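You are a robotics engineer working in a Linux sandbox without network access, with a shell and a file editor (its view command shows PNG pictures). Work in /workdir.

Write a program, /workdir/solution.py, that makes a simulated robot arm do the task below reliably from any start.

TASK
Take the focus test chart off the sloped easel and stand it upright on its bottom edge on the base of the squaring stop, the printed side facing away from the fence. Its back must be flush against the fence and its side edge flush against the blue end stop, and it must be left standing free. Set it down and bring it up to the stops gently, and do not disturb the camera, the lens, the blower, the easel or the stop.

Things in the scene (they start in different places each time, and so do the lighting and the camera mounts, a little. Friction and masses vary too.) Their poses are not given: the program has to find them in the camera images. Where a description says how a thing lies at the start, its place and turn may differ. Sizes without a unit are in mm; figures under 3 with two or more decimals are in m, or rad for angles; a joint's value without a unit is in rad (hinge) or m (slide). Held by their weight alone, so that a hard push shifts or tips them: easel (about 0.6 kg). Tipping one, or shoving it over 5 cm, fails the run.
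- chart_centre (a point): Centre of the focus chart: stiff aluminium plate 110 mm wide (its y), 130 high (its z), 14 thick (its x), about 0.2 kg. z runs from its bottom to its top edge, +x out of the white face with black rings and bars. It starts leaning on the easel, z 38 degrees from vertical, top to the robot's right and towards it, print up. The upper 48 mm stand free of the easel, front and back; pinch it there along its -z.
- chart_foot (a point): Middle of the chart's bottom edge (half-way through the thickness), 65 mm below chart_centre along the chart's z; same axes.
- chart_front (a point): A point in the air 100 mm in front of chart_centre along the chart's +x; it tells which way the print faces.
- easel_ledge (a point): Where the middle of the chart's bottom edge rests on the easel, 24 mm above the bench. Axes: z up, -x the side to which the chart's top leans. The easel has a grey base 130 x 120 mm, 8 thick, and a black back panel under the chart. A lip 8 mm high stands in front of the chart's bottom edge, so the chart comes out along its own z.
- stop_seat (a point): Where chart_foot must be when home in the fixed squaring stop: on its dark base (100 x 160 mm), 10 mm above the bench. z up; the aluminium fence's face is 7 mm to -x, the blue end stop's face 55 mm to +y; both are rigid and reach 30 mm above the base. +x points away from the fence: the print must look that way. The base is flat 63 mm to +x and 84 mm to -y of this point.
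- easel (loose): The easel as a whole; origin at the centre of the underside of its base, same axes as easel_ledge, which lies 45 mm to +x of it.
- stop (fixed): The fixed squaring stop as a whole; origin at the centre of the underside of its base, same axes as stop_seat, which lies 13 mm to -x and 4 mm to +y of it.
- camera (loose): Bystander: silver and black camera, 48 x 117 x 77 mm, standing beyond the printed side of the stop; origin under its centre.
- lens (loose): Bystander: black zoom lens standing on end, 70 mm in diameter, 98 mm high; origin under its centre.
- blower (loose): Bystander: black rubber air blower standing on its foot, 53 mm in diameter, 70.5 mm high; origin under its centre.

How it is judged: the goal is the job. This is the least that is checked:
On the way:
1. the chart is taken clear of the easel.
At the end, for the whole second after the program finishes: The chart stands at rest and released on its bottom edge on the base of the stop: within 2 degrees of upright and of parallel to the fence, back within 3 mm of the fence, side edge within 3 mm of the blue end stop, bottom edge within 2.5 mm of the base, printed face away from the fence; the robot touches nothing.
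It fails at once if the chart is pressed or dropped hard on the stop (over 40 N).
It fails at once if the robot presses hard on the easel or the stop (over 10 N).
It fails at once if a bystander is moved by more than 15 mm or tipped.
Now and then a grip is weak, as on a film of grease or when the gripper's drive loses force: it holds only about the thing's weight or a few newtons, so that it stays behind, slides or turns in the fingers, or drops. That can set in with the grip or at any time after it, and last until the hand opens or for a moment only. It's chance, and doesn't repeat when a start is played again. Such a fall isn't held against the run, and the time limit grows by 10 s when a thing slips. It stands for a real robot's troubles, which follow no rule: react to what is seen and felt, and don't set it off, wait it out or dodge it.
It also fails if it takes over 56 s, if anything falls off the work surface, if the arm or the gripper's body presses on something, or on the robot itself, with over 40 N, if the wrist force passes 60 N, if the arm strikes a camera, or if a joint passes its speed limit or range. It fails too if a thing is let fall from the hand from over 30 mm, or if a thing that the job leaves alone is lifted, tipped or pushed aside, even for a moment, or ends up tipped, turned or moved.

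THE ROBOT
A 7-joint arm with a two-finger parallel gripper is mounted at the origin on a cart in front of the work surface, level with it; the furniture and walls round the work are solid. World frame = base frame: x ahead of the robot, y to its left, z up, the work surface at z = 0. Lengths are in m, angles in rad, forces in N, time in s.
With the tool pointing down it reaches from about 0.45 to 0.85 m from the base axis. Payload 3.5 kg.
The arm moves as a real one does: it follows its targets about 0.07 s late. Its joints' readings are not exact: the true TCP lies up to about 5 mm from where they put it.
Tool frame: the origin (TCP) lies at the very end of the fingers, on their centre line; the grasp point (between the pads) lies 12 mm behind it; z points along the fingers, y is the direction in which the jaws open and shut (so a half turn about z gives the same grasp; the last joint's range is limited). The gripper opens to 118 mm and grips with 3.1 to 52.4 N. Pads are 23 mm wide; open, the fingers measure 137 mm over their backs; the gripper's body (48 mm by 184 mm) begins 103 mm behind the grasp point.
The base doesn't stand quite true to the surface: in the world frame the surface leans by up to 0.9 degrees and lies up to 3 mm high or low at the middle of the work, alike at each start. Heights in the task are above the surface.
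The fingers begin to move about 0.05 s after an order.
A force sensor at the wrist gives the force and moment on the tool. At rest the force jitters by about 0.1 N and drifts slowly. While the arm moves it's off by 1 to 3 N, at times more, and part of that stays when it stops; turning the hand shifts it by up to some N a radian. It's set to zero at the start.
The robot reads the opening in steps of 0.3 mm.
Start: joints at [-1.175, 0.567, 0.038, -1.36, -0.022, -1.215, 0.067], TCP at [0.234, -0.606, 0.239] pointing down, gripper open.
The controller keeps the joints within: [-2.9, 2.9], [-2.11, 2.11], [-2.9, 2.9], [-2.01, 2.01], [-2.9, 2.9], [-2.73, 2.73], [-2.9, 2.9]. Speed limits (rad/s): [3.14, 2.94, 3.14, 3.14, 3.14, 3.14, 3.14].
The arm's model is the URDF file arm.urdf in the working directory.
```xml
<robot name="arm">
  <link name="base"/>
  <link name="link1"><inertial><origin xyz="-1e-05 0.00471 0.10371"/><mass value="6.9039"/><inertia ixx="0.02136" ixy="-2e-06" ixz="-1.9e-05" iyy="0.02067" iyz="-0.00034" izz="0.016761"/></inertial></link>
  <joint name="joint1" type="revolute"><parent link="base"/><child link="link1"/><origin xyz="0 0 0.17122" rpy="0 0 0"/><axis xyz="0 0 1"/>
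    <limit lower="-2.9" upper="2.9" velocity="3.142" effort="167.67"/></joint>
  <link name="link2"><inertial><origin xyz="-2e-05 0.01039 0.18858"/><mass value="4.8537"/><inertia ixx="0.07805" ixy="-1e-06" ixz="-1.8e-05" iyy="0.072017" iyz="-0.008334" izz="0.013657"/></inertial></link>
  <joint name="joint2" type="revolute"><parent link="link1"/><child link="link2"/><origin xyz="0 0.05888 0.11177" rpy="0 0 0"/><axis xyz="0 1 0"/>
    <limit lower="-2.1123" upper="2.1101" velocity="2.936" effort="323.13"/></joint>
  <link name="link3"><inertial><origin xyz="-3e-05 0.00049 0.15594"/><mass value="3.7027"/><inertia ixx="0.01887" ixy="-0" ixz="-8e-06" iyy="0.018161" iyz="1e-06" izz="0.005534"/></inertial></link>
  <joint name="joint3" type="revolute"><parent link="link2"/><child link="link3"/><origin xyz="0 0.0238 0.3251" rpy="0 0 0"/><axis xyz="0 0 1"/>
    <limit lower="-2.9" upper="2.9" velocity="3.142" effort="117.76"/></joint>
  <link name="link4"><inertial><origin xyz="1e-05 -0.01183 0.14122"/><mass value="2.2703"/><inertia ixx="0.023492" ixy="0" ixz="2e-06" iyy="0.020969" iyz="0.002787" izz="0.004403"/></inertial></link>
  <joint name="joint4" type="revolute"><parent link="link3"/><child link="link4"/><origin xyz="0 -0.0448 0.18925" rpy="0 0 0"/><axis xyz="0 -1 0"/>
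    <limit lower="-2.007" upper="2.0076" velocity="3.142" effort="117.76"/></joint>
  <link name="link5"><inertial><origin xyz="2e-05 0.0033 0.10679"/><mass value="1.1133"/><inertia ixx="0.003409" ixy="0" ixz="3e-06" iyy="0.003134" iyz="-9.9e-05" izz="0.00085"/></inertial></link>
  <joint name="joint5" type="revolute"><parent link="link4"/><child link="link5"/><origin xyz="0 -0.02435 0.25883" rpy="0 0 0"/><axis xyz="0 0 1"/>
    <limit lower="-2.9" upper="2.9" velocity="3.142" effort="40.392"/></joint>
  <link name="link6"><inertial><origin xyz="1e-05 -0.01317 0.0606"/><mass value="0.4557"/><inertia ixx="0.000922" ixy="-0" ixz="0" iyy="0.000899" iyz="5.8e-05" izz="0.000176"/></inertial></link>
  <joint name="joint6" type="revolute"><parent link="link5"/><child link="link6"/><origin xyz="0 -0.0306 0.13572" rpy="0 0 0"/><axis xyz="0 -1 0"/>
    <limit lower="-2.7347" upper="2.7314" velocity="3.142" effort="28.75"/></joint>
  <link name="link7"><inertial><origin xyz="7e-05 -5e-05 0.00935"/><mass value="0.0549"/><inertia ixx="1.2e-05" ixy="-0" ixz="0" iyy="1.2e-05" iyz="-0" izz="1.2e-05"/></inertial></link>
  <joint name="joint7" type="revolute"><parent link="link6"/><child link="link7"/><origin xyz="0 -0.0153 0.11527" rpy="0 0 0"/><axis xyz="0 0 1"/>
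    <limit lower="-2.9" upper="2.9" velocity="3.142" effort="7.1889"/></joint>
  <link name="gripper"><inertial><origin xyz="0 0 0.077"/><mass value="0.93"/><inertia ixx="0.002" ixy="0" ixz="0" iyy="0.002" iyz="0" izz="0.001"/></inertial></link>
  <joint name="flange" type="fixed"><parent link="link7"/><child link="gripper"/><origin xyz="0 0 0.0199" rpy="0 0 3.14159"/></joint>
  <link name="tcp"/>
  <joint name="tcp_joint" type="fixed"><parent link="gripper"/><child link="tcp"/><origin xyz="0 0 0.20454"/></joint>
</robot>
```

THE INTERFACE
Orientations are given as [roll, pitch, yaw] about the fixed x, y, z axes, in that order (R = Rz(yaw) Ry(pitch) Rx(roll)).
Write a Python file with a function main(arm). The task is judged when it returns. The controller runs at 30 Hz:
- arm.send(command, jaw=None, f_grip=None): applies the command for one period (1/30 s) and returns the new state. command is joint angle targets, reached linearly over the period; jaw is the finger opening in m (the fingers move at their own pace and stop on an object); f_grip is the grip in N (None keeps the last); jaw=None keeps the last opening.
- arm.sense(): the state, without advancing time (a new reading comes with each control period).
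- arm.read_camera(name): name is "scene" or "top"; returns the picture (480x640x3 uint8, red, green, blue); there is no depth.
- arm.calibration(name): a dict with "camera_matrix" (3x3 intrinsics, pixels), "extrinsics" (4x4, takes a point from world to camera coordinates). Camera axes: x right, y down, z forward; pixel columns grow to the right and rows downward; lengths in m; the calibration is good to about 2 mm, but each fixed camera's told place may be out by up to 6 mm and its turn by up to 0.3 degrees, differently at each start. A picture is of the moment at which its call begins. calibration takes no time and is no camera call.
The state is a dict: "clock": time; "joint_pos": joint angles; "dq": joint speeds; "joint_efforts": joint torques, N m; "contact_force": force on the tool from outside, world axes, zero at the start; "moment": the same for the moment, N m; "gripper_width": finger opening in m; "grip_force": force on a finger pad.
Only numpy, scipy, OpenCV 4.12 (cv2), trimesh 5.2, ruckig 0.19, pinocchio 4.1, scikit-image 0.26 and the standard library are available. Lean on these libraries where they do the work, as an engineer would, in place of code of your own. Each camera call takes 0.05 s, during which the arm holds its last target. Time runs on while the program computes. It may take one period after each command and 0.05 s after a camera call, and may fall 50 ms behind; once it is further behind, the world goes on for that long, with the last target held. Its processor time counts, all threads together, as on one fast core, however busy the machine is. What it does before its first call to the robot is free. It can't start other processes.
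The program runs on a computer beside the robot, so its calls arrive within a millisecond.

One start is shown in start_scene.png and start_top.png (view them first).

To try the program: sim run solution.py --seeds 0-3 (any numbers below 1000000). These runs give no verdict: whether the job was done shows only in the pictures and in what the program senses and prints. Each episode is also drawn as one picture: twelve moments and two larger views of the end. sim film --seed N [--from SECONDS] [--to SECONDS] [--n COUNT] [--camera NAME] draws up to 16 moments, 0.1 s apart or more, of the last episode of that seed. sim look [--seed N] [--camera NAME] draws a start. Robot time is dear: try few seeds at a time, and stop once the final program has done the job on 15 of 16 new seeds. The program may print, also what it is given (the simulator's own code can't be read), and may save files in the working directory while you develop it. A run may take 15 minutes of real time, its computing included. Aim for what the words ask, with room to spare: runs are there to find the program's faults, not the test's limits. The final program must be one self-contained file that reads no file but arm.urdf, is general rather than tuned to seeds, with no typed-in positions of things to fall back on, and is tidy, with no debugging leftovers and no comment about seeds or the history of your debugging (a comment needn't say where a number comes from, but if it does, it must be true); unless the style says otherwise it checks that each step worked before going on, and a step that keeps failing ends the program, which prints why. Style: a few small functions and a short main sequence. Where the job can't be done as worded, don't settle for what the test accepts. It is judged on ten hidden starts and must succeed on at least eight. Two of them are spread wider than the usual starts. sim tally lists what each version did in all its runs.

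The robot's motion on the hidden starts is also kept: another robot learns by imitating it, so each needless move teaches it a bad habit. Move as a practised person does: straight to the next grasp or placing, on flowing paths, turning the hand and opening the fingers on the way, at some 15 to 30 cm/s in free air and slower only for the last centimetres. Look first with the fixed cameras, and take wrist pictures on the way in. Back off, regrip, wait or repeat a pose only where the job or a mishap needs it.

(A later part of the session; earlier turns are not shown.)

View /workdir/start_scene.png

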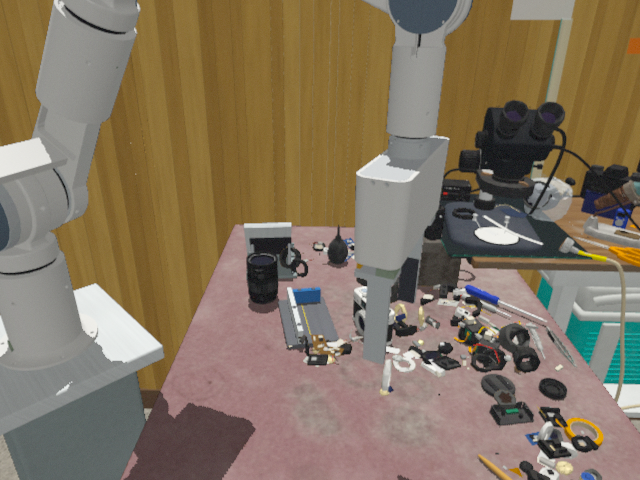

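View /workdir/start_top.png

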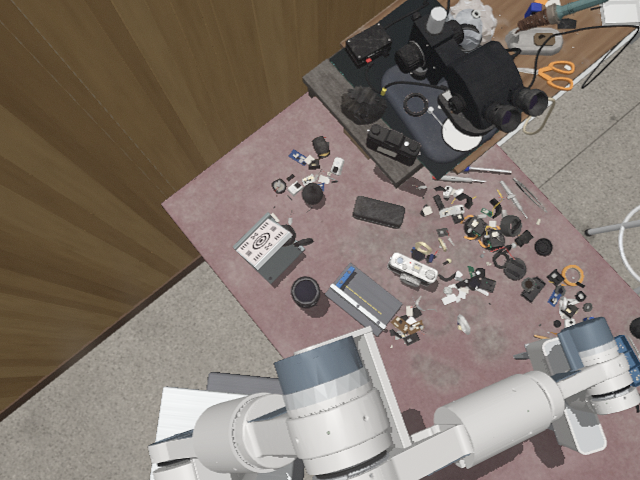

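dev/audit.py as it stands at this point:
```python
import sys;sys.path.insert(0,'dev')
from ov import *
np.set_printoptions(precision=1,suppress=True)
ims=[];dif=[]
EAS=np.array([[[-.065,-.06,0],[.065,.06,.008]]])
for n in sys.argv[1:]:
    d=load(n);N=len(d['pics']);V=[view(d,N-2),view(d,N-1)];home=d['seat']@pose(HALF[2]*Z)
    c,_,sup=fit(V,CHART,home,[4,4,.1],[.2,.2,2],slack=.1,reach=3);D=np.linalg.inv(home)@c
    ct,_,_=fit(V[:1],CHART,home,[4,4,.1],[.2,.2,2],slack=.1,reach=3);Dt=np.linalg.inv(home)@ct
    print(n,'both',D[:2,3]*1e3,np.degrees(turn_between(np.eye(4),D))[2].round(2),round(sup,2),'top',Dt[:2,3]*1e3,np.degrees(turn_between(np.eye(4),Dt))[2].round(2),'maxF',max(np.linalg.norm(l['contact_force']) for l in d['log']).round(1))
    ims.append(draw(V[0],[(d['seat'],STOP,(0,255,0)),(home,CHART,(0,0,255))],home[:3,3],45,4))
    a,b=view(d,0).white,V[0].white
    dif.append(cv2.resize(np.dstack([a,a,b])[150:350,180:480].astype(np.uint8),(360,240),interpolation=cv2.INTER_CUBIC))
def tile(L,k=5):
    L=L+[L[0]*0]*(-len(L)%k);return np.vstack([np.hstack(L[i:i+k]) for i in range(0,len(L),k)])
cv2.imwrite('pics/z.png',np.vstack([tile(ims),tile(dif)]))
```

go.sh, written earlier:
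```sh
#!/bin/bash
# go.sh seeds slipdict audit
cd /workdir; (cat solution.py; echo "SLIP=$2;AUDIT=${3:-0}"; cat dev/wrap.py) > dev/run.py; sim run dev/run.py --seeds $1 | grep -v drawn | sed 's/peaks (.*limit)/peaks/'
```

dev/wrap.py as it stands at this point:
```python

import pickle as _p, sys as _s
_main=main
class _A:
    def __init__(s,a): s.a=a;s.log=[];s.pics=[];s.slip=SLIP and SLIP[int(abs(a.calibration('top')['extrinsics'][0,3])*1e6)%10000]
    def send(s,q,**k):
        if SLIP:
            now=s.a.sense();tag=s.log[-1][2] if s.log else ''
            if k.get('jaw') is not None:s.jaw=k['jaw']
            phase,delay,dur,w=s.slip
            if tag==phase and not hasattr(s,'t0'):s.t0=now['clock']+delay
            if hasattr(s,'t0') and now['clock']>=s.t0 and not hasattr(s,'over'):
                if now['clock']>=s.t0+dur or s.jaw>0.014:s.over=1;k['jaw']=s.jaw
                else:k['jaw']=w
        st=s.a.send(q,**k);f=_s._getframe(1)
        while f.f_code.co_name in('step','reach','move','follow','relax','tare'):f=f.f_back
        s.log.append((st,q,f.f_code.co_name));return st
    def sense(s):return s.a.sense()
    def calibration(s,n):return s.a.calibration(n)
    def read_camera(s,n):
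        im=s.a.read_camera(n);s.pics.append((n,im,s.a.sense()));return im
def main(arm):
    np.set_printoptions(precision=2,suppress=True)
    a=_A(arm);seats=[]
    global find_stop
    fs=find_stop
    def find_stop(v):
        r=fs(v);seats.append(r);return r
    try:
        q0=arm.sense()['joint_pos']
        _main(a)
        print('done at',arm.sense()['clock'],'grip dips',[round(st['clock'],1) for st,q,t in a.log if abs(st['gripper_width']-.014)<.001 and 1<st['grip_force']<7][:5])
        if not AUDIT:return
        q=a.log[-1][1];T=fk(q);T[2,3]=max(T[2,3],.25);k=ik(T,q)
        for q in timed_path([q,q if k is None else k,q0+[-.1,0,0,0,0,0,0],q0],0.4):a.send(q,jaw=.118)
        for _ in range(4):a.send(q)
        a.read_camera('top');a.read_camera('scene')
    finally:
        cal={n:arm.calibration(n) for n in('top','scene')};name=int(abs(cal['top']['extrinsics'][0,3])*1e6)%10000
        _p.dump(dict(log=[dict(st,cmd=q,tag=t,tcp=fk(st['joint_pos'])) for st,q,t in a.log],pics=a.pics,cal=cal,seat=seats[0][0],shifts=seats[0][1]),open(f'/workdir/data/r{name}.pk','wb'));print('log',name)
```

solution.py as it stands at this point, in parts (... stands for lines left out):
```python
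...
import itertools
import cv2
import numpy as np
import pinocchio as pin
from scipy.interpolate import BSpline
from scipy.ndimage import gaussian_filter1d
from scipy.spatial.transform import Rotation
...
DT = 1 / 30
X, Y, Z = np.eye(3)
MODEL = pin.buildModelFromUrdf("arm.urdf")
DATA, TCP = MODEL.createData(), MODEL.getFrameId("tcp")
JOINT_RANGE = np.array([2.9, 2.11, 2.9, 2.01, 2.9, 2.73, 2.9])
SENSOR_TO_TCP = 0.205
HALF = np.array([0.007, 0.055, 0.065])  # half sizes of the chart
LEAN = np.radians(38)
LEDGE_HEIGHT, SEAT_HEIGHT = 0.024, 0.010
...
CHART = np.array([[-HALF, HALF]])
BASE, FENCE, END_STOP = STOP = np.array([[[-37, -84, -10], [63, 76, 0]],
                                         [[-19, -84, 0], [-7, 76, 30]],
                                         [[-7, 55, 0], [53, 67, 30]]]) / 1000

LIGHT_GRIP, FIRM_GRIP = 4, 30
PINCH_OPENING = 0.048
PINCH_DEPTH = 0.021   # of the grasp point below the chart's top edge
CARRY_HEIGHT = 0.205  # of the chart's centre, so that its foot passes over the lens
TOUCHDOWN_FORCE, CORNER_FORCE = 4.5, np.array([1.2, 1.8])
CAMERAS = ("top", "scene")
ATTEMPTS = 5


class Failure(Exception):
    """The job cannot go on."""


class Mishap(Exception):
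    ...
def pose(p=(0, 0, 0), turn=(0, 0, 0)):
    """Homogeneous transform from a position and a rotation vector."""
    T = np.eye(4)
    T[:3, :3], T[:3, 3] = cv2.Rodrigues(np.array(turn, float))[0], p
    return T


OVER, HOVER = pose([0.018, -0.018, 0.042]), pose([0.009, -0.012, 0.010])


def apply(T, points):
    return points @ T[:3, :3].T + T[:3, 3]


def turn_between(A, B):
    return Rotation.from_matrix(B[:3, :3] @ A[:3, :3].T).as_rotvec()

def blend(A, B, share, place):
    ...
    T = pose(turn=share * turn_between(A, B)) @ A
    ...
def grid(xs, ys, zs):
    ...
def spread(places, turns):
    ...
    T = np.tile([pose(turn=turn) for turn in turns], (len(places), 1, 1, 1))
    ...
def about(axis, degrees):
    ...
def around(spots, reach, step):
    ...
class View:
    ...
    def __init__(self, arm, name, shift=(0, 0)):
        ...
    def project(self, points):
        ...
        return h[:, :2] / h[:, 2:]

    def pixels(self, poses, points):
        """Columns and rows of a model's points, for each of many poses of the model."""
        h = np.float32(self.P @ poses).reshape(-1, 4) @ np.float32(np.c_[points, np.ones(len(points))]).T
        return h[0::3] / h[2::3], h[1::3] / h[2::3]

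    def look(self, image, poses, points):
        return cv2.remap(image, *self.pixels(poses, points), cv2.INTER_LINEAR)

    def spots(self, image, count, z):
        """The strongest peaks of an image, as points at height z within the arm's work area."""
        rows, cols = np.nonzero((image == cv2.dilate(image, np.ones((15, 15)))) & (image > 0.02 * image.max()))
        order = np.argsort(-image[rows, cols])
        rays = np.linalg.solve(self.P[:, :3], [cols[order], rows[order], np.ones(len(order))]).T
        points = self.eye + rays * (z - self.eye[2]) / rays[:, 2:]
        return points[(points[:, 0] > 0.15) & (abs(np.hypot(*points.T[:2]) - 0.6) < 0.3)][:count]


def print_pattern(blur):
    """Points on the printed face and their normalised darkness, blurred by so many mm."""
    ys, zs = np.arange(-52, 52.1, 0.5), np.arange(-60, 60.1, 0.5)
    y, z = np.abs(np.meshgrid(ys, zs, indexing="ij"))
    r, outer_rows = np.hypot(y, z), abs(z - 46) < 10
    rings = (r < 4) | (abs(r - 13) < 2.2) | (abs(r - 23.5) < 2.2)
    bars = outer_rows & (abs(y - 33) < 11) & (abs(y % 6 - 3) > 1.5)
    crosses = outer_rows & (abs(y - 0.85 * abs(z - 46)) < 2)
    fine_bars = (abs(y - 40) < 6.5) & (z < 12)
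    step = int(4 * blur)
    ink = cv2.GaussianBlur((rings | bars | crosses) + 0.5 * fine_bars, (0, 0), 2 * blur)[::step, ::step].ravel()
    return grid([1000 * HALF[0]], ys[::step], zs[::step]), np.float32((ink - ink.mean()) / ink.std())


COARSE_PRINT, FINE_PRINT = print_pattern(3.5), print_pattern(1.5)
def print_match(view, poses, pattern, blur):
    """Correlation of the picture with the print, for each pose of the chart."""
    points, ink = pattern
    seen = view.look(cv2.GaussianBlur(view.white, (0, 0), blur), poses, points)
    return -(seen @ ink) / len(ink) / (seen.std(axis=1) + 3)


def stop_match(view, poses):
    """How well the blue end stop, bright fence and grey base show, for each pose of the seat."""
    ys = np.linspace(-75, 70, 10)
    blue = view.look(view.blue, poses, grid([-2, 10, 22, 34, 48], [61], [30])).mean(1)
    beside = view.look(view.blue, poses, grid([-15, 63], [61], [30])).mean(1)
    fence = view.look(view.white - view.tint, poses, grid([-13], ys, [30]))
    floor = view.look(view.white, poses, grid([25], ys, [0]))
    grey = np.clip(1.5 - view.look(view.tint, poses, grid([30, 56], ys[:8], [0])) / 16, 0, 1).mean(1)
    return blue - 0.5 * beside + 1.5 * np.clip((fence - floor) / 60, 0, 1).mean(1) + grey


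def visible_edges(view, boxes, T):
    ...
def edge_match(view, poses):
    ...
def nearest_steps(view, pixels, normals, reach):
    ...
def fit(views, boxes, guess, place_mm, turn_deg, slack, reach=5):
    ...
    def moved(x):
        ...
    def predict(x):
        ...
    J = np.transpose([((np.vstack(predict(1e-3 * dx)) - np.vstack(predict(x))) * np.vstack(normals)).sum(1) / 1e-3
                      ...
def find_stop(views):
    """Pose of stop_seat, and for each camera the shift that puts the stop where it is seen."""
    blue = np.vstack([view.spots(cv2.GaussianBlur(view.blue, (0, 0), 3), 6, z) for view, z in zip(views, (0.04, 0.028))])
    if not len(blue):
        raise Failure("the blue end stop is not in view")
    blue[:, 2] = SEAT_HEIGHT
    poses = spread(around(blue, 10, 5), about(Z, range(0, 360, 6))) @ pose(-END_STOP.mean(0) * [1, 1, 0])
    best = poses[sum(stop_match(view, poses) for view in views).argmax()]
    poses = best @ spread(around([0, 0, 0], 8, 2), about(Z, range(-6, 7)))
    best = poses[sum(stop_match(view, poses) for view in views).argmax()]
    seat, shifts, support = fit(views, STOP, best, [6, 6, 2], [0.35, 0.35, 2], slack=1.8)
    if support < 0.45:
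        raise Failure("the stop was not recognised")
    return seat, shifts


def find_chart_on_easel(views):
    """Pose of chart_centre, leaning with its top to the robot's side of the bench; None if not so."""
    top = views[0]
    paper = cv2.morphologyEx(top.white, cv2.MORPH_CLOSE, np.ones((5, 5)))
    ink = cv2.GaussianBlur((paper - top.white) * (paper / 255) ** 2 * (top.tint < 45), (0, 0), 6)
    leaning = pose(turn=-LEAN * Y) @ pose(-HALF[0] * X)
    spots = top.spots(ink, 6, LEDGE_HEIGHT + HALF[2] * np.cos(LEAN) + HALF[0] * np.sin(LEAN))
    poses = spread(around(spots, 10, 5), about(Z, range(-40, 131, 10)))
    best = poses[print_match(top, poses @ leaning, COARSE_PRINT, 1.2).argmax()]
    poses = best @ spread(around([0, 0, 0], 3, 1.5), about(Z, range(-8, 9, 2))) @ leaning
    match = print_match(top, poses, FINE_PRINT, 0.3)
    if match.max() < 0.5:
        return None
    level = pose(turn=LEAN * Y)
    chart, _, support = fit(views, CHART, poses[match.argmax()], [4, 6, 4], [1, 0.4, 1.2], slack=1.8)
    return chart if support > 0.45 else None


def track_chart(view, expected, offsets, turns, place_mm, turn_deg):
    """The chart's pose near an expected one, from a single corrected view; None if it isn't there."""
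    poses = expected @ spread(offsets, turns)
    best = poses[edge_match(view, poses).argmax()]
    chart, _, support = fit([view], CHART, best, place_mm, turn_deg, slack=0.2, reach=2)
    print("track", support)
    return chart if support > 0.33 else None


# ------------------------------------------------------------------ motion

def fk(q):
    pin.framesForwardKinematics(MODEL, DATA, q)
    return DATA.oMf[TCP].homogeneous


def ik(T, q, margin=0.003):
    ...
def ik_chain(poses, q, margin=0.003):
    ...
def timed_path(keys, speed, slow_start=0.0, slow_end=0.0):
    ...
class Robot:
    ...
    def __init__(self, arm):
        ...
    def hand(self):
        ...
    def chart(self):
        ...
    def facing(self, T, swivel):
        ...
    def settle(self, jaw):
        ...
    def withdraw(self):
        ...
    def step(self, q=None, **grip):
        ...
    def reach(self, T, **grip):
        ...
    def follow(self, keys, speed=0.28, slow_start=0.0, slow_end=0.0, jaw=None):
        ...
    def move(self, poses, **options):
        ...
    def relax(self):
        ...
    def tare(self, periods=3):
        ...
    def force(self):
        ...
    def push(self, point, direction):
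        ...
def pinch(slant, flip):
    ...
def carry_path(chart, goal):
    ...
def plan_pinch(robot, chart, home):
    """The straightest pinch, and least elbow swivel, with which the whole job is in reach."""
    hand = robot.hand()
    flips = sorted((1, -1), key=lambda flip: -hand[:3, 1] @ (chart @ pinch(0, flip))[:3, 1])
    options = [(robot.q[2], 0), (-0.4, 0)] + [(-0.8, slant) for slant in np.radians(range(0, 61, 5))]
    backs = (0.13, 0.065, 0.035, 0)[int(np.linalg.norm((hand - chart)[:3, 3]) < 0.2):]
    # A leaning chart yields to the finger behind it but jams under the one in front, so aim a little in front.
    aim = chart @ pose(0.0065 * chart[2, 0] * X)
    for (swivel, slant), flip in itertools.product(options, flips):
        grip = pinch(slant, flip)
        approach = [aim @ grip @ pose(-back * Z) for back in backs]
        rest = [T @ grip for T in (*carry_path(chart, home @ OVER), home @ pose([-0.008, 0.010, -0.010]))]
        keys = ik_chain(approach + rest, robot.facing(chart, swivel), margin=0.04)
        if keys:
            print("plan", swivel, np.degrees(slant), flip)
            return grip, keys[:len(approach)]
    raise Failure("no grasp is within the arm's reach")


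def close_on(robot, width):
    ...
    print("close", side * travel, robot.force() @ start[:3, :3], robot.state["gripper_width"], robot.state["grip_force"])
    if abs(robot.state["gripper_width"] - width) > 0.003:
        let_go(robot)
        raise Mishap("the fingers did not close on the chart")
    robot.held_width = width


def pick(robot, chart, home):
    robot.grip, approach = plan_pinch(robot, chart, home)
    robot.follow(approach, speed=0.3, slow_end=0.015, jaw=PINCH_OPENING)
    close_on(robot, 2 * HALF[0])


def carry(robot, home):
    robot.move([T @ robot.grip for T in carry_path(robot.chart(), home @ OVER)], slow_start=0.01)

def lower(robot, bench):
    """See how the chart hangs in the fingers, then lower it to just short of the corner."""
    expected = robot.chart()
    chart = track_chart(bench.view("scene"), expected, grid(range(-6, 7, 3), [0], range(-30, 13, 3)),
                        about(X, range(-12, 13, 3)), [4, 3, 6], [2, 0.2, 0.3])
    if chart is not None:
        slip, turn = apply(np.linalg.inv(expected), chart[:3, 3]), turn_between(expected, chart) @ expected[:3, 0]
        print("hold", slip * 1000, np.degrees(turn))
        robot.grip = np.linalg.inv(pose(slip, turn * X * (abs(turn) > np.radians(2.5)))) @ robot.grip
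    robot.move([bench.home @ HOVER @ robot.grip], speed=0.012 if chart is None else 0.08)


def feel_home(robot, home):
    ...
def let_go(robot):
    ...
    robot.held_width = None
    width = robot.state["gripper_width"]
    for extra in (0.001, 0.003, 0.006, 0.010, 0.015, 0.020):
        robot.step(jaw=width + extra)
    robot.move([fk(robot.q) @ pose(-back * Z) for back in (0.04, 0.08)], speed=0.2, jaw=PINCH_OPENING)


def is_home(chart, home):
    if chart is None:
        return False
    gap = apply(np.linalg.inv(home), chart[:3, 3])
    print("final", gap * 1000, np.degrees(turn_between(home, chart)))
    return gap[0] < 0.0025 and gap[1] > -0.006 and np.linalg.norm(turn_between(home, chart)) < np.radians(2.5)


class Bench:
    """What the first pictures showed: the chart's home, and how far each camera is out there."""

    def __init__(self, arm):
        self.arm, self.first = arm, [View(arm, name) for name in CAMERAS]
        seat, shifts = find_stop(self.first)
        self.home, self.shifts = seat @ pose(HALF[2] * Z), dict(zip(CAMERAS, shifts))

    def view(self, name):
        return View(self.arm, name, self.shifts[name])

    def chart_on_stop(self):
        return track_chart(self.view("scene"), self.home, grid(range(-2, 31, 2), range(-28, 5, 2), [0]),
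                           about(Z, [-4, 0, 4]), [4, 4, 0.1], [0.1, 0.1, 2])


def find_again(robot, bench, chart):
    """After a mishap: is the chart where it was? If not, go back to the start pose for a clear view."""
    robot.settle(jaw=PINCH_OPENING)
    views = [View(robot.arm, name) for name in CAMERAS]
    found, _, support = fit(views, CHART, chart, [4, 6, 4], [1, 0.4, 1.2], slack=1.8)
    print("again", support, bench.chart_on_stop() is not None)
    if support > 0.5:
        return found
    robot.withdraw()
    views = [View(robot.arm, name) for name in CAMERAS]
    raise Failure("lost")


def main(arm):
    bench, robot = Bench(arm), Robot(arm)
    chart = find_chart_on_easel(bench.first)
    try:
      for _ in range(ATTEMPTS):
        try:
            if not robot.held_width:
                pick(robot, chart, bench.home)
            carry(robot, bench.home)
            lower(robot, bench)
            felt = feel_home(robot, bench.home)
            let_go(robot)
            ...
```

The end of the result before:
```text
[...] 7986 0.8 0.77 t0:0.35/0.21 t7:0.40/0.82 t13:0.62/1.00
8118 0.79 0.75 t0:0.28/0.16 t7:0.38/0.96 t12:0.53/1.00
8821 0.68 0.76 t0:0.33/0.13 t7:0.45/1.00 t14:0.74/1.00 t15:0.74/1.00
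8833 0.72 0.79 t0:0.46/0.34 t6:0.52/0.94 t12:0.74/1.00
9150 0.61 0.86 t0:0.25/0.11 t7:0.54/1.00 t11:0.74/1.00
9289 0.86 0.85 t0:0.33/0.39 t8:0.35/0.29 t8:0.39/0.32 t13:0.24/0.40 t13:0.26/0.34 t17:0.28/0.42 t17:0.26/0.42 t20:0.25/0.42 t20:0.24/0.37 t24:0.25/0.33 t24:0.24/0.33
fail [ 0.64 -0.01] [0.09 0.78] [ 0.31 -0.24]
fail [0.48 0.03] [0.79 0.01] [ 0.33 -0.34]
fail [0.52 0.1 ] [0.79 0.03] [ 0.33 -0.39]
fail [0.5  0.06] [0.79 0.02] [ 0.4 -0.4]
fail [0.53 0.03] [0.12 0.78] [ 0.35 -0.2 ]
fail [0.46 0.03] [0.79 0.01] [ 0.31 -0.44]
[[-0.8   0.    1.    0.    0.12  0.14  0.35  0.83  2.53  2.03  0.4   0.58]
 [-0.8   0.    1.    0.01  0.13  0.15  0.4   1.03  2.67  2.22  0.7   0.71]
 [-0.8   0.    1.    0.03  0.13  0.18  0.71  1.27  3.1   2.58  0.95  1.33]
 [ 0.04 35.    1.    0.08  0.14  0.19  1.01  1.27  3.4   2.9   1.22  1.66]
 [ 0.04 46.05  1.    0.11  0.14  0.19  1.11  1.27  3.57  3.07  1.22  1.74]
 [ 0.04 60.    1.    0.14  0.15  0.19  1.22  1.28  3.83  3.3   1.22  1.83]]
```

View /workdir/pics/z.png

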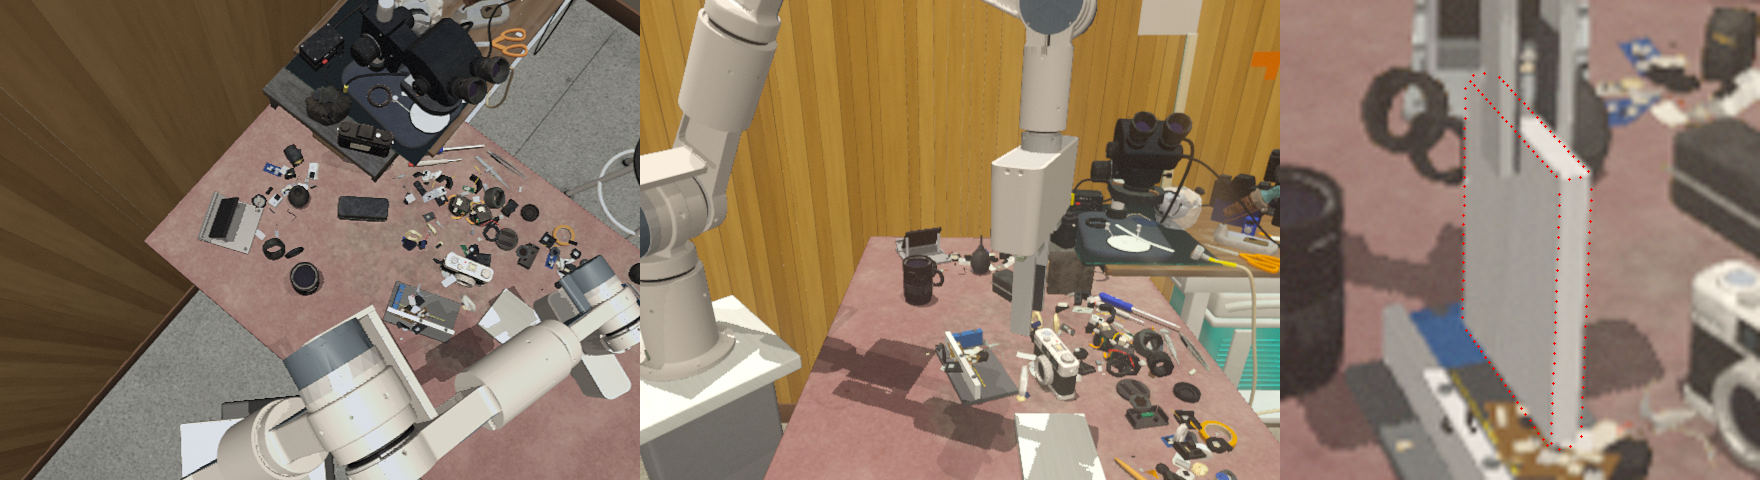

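```bash
cd /workdir; cp solution.py dev/v1.py; python3 - <<'E'
import re
s=open('solution.py').read()
def rep(a,b):
    global s
    assert s.count(a)==1,(s.count(a),a);s=s.replace(a,b)
a=s.index('def is_home')
s=s[:a]+'''def place(robot, bench):
    """Stand the held chart in the corner and let go; returns where it is then seen and if that is home."""
    carry(robot, bench.home)
    lower(robot, bench)
    felt = feel_home(robot, bench.home)
    let_go(robot)
    chart = bench.chart_on_stop()
    if chart is None:
        raise Mishap("the chart is not standing on the stop")
    # Touch is finer than the camera, which sees the gap to the end stop only at a glancing angle.
    gap, turn = apply(np.linalg.inv(bench.home), chart[:3, 3]), np.linalg.norm(turn_between(bench.home, chart))
    print("final", gap * 1000, np.degrees(turn))  # DEV
    return chart, felt and gap[0] < 0.0025 and gap[1] > -0.006 and turn < np.radians(2.5)


def find_again(robot, bench, last):
    """After a mishap, look for the chart from here, and failing that from the start pose."""
    robot.settle(jaw=PINCH_OPENING)
    chart = bench.chart_on_stop()
    if chart is None:
        chart, _, support = fit(look(robot.arm), CHART, last, [4, 6, 4], [1, 0.4, 1.2], slack=1.8)
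        print("again", support)  # DEV
        if support < 0.68:
            robot.withdraw()
            chart = find_chart_on_easel(look(robot.arm))
    if chart is None:
        chart = bench.chart_on_stop()
    if chart is None:
        raise Failure("the chart has fallen and no longer offers its top edge to the fingers")
    return chart


def do_job(arm):
    views = look(arm)
    robot, bench, chart = Robot(arm), Bench(arm, views), find_chart_on_easel(views)
    if chart is None:
        raise Failure("the chart was not found on its easel")
    for _ in range(ATTEMPTS):
        try:
            if not robot.held_width:
                pick(robot, bench, chart)
            chart, at_home = place(robot, bench)
            if at_home:
                return
            print("Trying again: the chart is not squarely in the corner.")
        except Mishap as why:
            print(f"Trying again: {why}.")
            if not robot.held_width:
                chart = find_again(robot, bench, chart)
    raise Failure(f"the chart was not home after {ATTEMPTS} attempts")


def main(arm):
    try:
        do_job(arm)
        print("The chart stands in the stop.")
    except (Failure, Mishap) as why:
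        print(f"Giving up: {why}.")
'''
rep('''def pick(robot, chart, home):
    robot.grip, approach = plan_pinch(robot, chart, home)
    robot.follow(approach, speed=0.3, slow_end=0.015, jaw=PINCH_OPENING)
''','''def pick(robot, bench, chart):
    robot.grip, approach = plan_pinch(robot, chart, bench.home)
    robot.follow(approach, speed=0.3, slow_end=0.015, jaw=PINCH_OPENING)
    if not bench.looked_twice:
        bench.look_again()
''')
rep('''# ------------------------------------------------------------------ motion''','''class Bench:
    """The chart's home in the stop, and the shift that corrects the scene camera there."""

    def __init__(self, arm, views):
        self.arm, self.looked_twice = arm, False
        self.home, self.shift, self.support = find_stop(views)

    def look_again(self):
        """From its start pose the arm may hide part of the stop; keep the better of two looks."""
        first, second = (self.home, self.shift, self.support), find_stop(look(self.arm))
        print("stop", first[2], second[2], (np.linalg.inv(first[0]) @ second[0])[:3, 3] * 1000, np.degrees(turn_between(first[0], second[0]))[2])  # DEV
        self.home, self.shift, self.support = max(first, second, key=lambda found: found[2])
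        self.looked_twice = True
        if self.support < 0.45:
            raise Failure("the stop was not recognised")

    def track_chart(self, expected, offsets, turns, place_mm, turn_deg):
        """The chart's pose near an expected one over the stop; None if its grey back doesn't show there."""
        view, poses = View(self.arm, "scene", self.shift), expected @ spread(offsets, turns)
        chart, _, support = fit([view], CHART, poses[edge_match(view, poses).argmax()], place_mm, turn_deg,
                                slack=0.2, reach=2)
        back = view.look(0.2 * view.white - view.tint, chart[None], grid([-7], range(-45, 46, 10), range(-25, 56, 10)))
        print("track", round(support, 2), np.mean(back > 0))  # DEV
        return chart if support > 0.4 and np.mean(back > 0) > 0.75 else None

    def chart_in_hand(self, expected):
        return self.track_chart(expected, grid(range(-6, 7, 3), [0], range(-30, 13, 3)), about(X, range(-12, 13, 3)),
                                [4, 3, 6], [2, 0.2, 0.3])

    def chart_on_stop(self):
        return self.track_chart(self.home, grid(range(-2, 31, 2), range(-28, 5, 2), [0]), about(Z, [-4, 0, 4]),
                                [4, 4, 0.1], [0.1, 0.1, 2])


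# ------------------------------------------------------------------ motion''')
a=s.index('def track_chart(view');b=s.index('class Bench');s=s[:a]+s[b:]
rep('''    chart = track_chart(bench.view("scene"), expected, grid(range(-6, 7, 3), [0], range(-30, 13, 3)),
                        about(X, range(-12, 13, 3)), [4, 3, 6], [2, 0.2, 0.3])
''','''    chart = bench.chart_in_hand(expected)
''')
rep('''"""Pose of stop_seat, and for each camera the shift that puts the stop where it is seen."""''','''"""The chart's home pose in the stop, the scene camera's shift there, and the fit's support."""''')
rep('''    if support < 0.45:
        raise Failure("the stop was not recognised")
    return seat, shifts
''','''    return seat @ pose(HALF[2] * Z), shifts[1], support
''')
rep('''def print_pattern''','''def look(arm):
    return [View(arm, "top"), View(arm, "scene")]


def print_pattern''')
rep('''    def look(self, image, poses, points):''','''    def sample(self, image, poses, points):''')
s=s.replace("view.look(","view.sample(")
rep("    level = pose(turn=LEAN * Y)\n","")
rep('''    poses = spread(around(spots, 10, 5), about(Z, range(-40''','''    if not len(spots):
        return None
    poses = spread(around(spots, 10, 5), about(Z, range(-40''')
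rep('''    options = [(robot.q[2], 0), (-0.4, 0)] + [(-0.8, slant) for slant in np.radians(range(0, 61, 5))]
''','''    options = [(robot.q[2], 0), (-0.4, 0), *((-0.8, slant) for slant in range(0, 21, 5)),
               *((-1.3, slant) for slant in (*range(15, 61, 5), -10, -20, -30))]
''')
rep("grip = pinch(slant, flip)","grip = pinch(np.radians(slant), flip)")
rep('print("plan", swivel, np.degrees(slant), flip)','print("plan", swivel, slant, flip)')
rep('''CAMERAS = ("top", "scene")\n''','')
rep('''TOUCHDOWN_FORCE, CORNER_FORCE = 4.5, np.array([1.2, 1.8])''','''TOUCHDOWN_FORCE = 4.5
CORNER_FORCE = np.array([1.2, 1.8])  # on the fence and on the end stop''')
rep('''OVER, HOVER = pose([0.018, -0.018, 0.042]), pose([0.009, -0.012, 0.010])\n\n\n''','')
rep('''job

def pinch''','''job

# Waypoints of the chart relative to its home: clear above the fence, then hanging just short of the corner.
OVER, HOVER = pose([0.018, -0.018, 0.042]), pose([0.009, -0.012, 0.010])


def pinch''')
s=re.sub(r'(?m)^(\s*print\("(plan|close|hold|home)".*)$',r'\1  # DEV',s)
open('dev/src.py','w').write(s)
w=open('dev/wrap.py').read()
w=w.replace("seat=seats[0][0],shifts=seats[0][1]","seat=max(seats,key=lambda r:r[2])[0]@pose(-HALF[2]*Z),shifts=[np.zeros(2),max(seats,key=lambda r:r[2])[1]]")
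open('dev/wrap.py','w').write(w)
E
sed -i 's/cat solution.py;/grep -v "# DEV" dev\/src.py > solution.py; cat dev\/src.py;/' dev/go.sh; grep -v "# DEV" dev/src.py > solution.py
python3 - <<'E'
s=open('dev/off.py').read()
s=s[:s.index('def body')]+"from src import *\n"+s[s.index('class Arm'):]
open('dev/off.py','w').write(s)
E
OMP_NUM_THREADS=1 python3 dev/off.py
```

```text
fail [0.48 0.03] [0.79 0.01] [ 0.33 -0.34]
fail [0.52 0.1 ] [0.79 0.03] [ 0.33 -0.39]
fail [0.5  0.06] [0.79 0.02] [ 0.4 -0.4]
fail [0.46 0.03] [0.79 0.01] [ 0.31 -0.44]
[[ -1.3  -20.     1.     0.01   0.12   0.13   0.35   0.75   2.53   2.
    0.4    0.58]
 [ -1.3    0.     1.     0.01   0.13   0.14   0.4    0.87   2.7    2.23
    0.7    0.71]
 [ -0.8    0.     1.     0.03   0.13   0.18   0.74   1.27   3.1    2.6
    0.95   1.37]
 [  0.04  30.     1.     0.09   0.14   0.19   1.07   1.27   3.43   2.9
    1.22   1.77]
 [  0.04  45.     1.     0.12   0.14   0.19   1.15   1.27   3.57   3.07
    1.22   1.93]
 [  0.04  60.     1.     0.27   0.15   0.19   1.23   1.28   3.83   3.3
    1.22   2.01]]
```

```bash
cd /workdir; mkdir -p data/old; mv data/r*.pk data/old; dev/go.sh 100-109 None 1 | tee out.txt; python3 dev/audit.py $(grep -oP 'log \K\d+' out.txt)
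```

View /workdir/pics/z.png

```text
seed 100: ran (14.44 s, 0.17 s of it while the program computed)
  peaks: {'wrist_N': 7.36, 'joint_speed': 0.45}
  printed:
    plan -0.4 0 1
    stop 0.6413502109704642 0.6919831223628692 [ 0.41  0.7  -0.11] -0.1297898580918012
    close 0.0004360000000000002 [-0.11  0.56 -2.62] 0.014079999999999999 7.9897065460681915
    track 0.61 1.0
    hold [3.34 3.16 4.97] 0.04327430584866543
    home [12.46 18.73  5.  ] [1.9 2.8] 28 [-3.19  5.58  5.83]
    track 0.56 1.0
    final [-0.67  7.29  0.  ] 0.12398665099293381
    The chart stands in the stop.
    done at 11.5083 grip dips []
    log 9860
seed 101: ran (42.36 s, 0.33 s of it while the program computed)
  peaks: {'wrist_N': 11.07, 'joint_speed': 0.41}
  printed:
    plan -0.4 0 1
    stop 0.864693446088795 0.86892177589852 [ 0.42  0.32 -0.21] -0.032797061420533416
    close 0.002996 [-1.03 -0.01  1.64] 0.014079999999999999 7.992732971906662
    track 0.71 1.0
    hold [2.9  1.97 3.72] 0.07037154884797478
    home [ 9.66 14.22 12.17] [3.22 0.79] 51 [ 0.14  3.18 -1.65]
    track 0.6 0.9333333333333333
    final [-3.53  1.49 -0.  ] 2.5926580912201307
    Trying again: the chart is not squarely in the corner.
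    plan -0.3999807279908434 0 1
    close -0.0012039999999999998 [ 0.75 -1.96 -2.47] 0.014848 7.912078411500261
    track 0.53 1.0
    hold [ 2.71  0.86 -2.  ] 0.46377470381196306
    home [10.51 13.21 12.67] [1.68 2.81] 75 [ 0.    3.25 -1.87]
    track 0.65 0.9333333333333333
    final [-3.15  2.05 -0.  ] 2.7246165683834973
    Trying again: the chart is not squarely in the corner.
    plan -0.40006330581887045 0 1
    close 0.0 [-0.26 -1.25 -2.13] 0.014848 7.873195571048868
    track 0.56 1.0
    hold [ 2.54  1.9  -1.93] 0.64726152077164
    home [10.47 14.88 12.5 ] [1.33 2.71] 75 [ 0.01  5.04 -1.81]
    track 0.67 0.9222222222222223
    final [-2.92  2.44 -0.  ] 2.8328667764178728
    Trying again: the chart is not squarely in the corner.
    plan -0.4000897107289773 0 1
    close 0.0 [-0.59 -1.79 -2.54] 0.014848 7.884155809879303
    track 0.64 1.0
    hold [ 3.83  2.77 -2.58] 1.1067689042560935
    home [ 9.09 16.67 13.5 ] [3.51 0.31] 56 [ 0.6   5.52 -2.88]
    track 0.74 1.0
    final [-2.5  -2.19 -0.  ] 0.7103289106362701
    The chart stands in the stop.
    done at 39.05 grip dips [11.9, 20.4, 29.0, 32.0, 38.1]
    log 5438
seed 102: ran (15.82 s, 0.16 s of it while the program computed)
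  peaks: {'wrist_N': 8.39, 'joint_speed': 0.41}
  printed:
    plan -0.4 0 1
    stop 0.7932489451476793 0.8016877637130801 [-0.1  0.  -0. ] 0.054651696710471584
    close 0.008884 [0.58 0.01 0.96] 0.014079999999999999 7.977400124073029
    track 0.59 1.0
    hold [2.12 1.8  8.65] -0.31498310919201744
    home [ 9.89 13.01 10.67] [1.21 3.3 ] 61 [0.14 2.32 0.19]
    track 0.62 1.0
    final [-0.74 -0.78 -0.  ] 0.3267879738635875
    The chart stands in the stop.
    done at 12.8583 grip dips []
    log 6095
seed 103: ran (52.13 s, 0.24 s of it while the program computed)
  peaks: {'wrist_N': 9.32, 'joint_speed': 0.41}
  printed:
    plan -0.8 5 1
    stop 0.7106382978723405 0.7212765957446808 [-0.13  0.09  0.09] -0.042474336007886145
    close 0.006964 [0.25 0.37 2.19] 0.014079999999999999 7.968222945928574
    Trying again: the chart slipped out of the fingers.
    track 0.32 0.4666666666666667
    again 0.6973180076628352
    plan -0.8 5 1
    close 0.005684 [0.18 1.48 0.84] 0.014079999999999999 7.9313874989748
    track 0.85 1.0
    hold [ 2.38 -0.    8.74] -0.22307133192932607
    home [ 4.79 10.09 19.  ] [1.25 2.62] 108 [ 5.25 -0.   -6.23]
    track 0.76 1.0
    final [9.96 8.22 0.01] 1.0843400894303845
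    Trying again: the chart is not squarely in the corner.
    plan -0.8004513004908885 0 1
    close 0.0 [-0.44  0.1  -0.8 ] 0.014336 7.782153636217117
    track 0.69 1.0
    hold [ 5.69 -1.74 -9.33] 1.1417314245461603
    home [ 1.94 17.44 20.83] [1.29 2.62] 125 [ 7.98  7.36 -9.16]
    track 0.67 1.0
    final [9.92 8.59 0.01] 0.8495420835380939
    Trying again: the chart is not squarely in the corner.
    plan -0.8004863018077385 0 1
    close 0.0 [-0.16  0.28 -0.33] 0.014336 7.778971195220947
    track 0.67 1.0
    hold [ 5.66 -1.71 -9.29] 1.1072268230786975
    home [ 2.02 17.85 20.33] [1.3  2.53] 120 [ 7.97  7.54 -9.09]
    track 0.62 1.0
    final [9.89 8.55 0.01] 0.8418881878251621
    Trying again: the chart is not squarely in the corner.
    plan -0.8009780013770329 0 1
    close 0.0 [0.16 0.46 0.08] 0.014336 7.7998387813568115
    track 0.67 1.0
    hold [ 5.35 -2.66 -9.17] 0.8053806345084603
    home [ 2.28 17.43 20.67] [1.34 2.53] 121 [ 7.72  6.96 -9.12]
    track 0.65 1.0
    final [9.87 8.63 0.01] 0.7530039030690959
    Trying again: the chart is not squarely in the corner.
    Giving up: the chart was not home after 5 attempts.
    done at 48.7583 grip dips [7.9]
    log 7106
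seed 104: ran (16.84 s, 0.17 s of it while the program computed)
  peaks: {'wrist_N': 7.62, 'joint_speed': 0.4}
  printed:
    plan -0.4 0 1
    stop 0.7579617834394905 0.8135593220338984 [ 0.63  0.08 -0.38] -0.16104164745469762
    close 0.0 [-1.42 -1.27 -2.37] 0.014336 7.987661138176918
    track 0.87 1.0
    hold [ 5.32  3.   -6.65] -0.3336416826221039
    home [ 5.42 20.63 16.17] [1.19 2.64] 95 [ 5.61 10.71 -5.7 ]
    track 0.69 1.0
    final [-1.93 -1.72 -0.  ] 1.1752049502915523
    The chart stands in the stop.
    done at 13.7417 grip dips [4.3, 12.8]
    log 8543
seed 105: ran (15.62 s, 0.12 s of it while the program computed)
  peaks: {'wrist_N': 7.42, 'joint_speed': 0.4}
  printed:
    plan -0.4 0 1
    stop 0.8389830508474576 0.8559322033898306 [ 0.27  0.33 -0.19] 0.02123613738072624
    close 0.010804000000000001 [0.67 0.49 1.35] 0.014079999999999999 7.975211441516876
    track 0.67 1.0
    hold [ 0.83  2.58 13.26] -0.07580825473115746
    home [ 8.83 12.15  9.  ] [1.39 2.99] 55 [-0.85  0.07  1.95]
    track 0.62 1.0
    final [ 0.01  1.22 -0.  ] 0.31377876361723966
    The chart stands in the stop.
    done at 12.65 grip dips []
    log 7383
seed 106: ran (15.33 s, 0.17 s of it while the program computed)
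  peaks: {'wrist_N': 9.04, 'joint_speed': 0.57}
  printed:
    plan 0.03859373868514174 0 1
    stop 0.7245657568238213 0.7444168734491315 [ 0.27  0.3  -0.26] 0.05746265705322896
    close 0.0010760000000000001 [ 0.9  -0.49 -4.45] 0.014079999999999999 8.036237955093384
    track 0.67 1.0
    hold [ 0.51  0.5  -1.28] 0.27270804935348686
    home [10.99 20.6   8.83] [1.33 3.08] 43 [-1.16  9.76  1.9 ]
    track 0.84 1.0
    final [-0.04  6.1   0.  ] 0.5452148458946879
    The chart stands in the stop.
    done at 12.3333 grip dips []
    log 7347
seed 107: ran (15.8 s, 0.2 s of it while the program computed)
  peaks: {'wrist_N': 7.22, 'joint_speed': 0.48}
  printed:
    plan 0.03861547874714941 0 1
    stop 0.7796610169491526 0.8114406779661016 [ 0.51  0.34 -0.11] 0.010303416323568057
    close 0.0004360000000000002 [ 0.01  0.36 -1.15] 0.014079999999999999 7.979878485202789
    track 0.65 1.0
    hold [3.99 1.5  0.14] 0.0521099896002191
    home [12.68 10.74 13.17] [2.61 0.91] 69 [-1.66  1.09 -1.75]
    track 0.71 1.0
    final [-2.73 -2.79 -0.  ] 0.3531966876828717
    The chart stands in the stop.
    done at 12.7667 grip dips [11.8]
    log 4008
seed 108: ran (16.81 s, 0.17 s of it while the program computed)
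  peaks: {'wrist_N': 9.59, 'joint_speed': 0.42}
  printed:
    plan 0.03860751085184186 0 1
    stop 0.7330508474576272 0.6885593220338984 [-1.01  0.54  0.49] 0.5991960868883922
    close 0.0 [-0.09 -0.04 -0.96] 0.014079999999999999 7.964339554309845
    track 0.74 1.0
    hold [ 5.41  3.14 -4.61] -0.6673706857842747
    home [ 7.19 19.75 14.33] [0.84 3.41] 82 [ 3.49 10.41 -3.6 ]
    track 0.72 1.0
    final [-1.9  -1.62 -0.  ] 0.914744585670438
    The chart stands in the stop.
    done at 13.7083 grip dips []
    log 3133
seed 109: ran (15.97 s, 0.1 s of it while the program computed)
  peaks: {'wrist_N': 6.42, 'joint_speed': 0.44}
  printed:
    plan -0.8 0 1
    stop 0.6299019607843137 0.8137254901960784 [-0.47 -1.02  0.11] 0.12305856660362498
    close 0.0 [-1.42 -1.24 -2.83] 0.014079999999999999 7.9776109009981155
    track 0.79 1.0
    hold [-0.2   0.95 -5.94] -1.2942931002652407
    home [10.42 13.77 15.33] [2.17 2.66] 93 [-0.63  2.95 -4.25]
    track 0.89 1.0
    final [-1.1  -4.47 -0.  ] 0.14380424832037722
    The chart stands in the stop.
    done at 12.9667 grip dips [4.2, 12.0]
    log 8645
10 run
9860 both [-3.3  0.8] 0.03 0.53 top [-4.  -3.2] 0.25 maxF 8.0
5438 both [-2.1 -1.5] -0.5 0.77 top [-1.3 -1.8] 0.14 maxF 12.4
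6095 both [-0.6 -0.7] -0.22 0.55 top [3.4 5.3] 0.52 maxF 8.0
7106 both [ -0.1 -10.9] -0.18 0.65 top [0.4 3. ] 0.52 maxF 9.8
8543 both [-3.1 -3. ] -1.05 0.67 top [-5.3 -0.7] 0.48 maxF 7.5
7383 both [-0.  -0.4] 0.52 0.67 top [0.3 5.2] 0.0 maxF 8.6
7347 both [-0.5 -1.2] -0.04 0.81 top [-0.8 -1.3] 0.16 maxF 9.9
4008 both [-2.6 -2.1] -0.03 0.68 top [-2.9 -1.8] 0.21 maxF 7.9
3133 both [-0.8 -0. ] -1.58 0.66 top [1.2 0.2] 0.25 maxF 10.0
8645 both [-0.8  0.3] 0.42 0.62 top [1.8 1.2] 0.35 maxF 6.8
```

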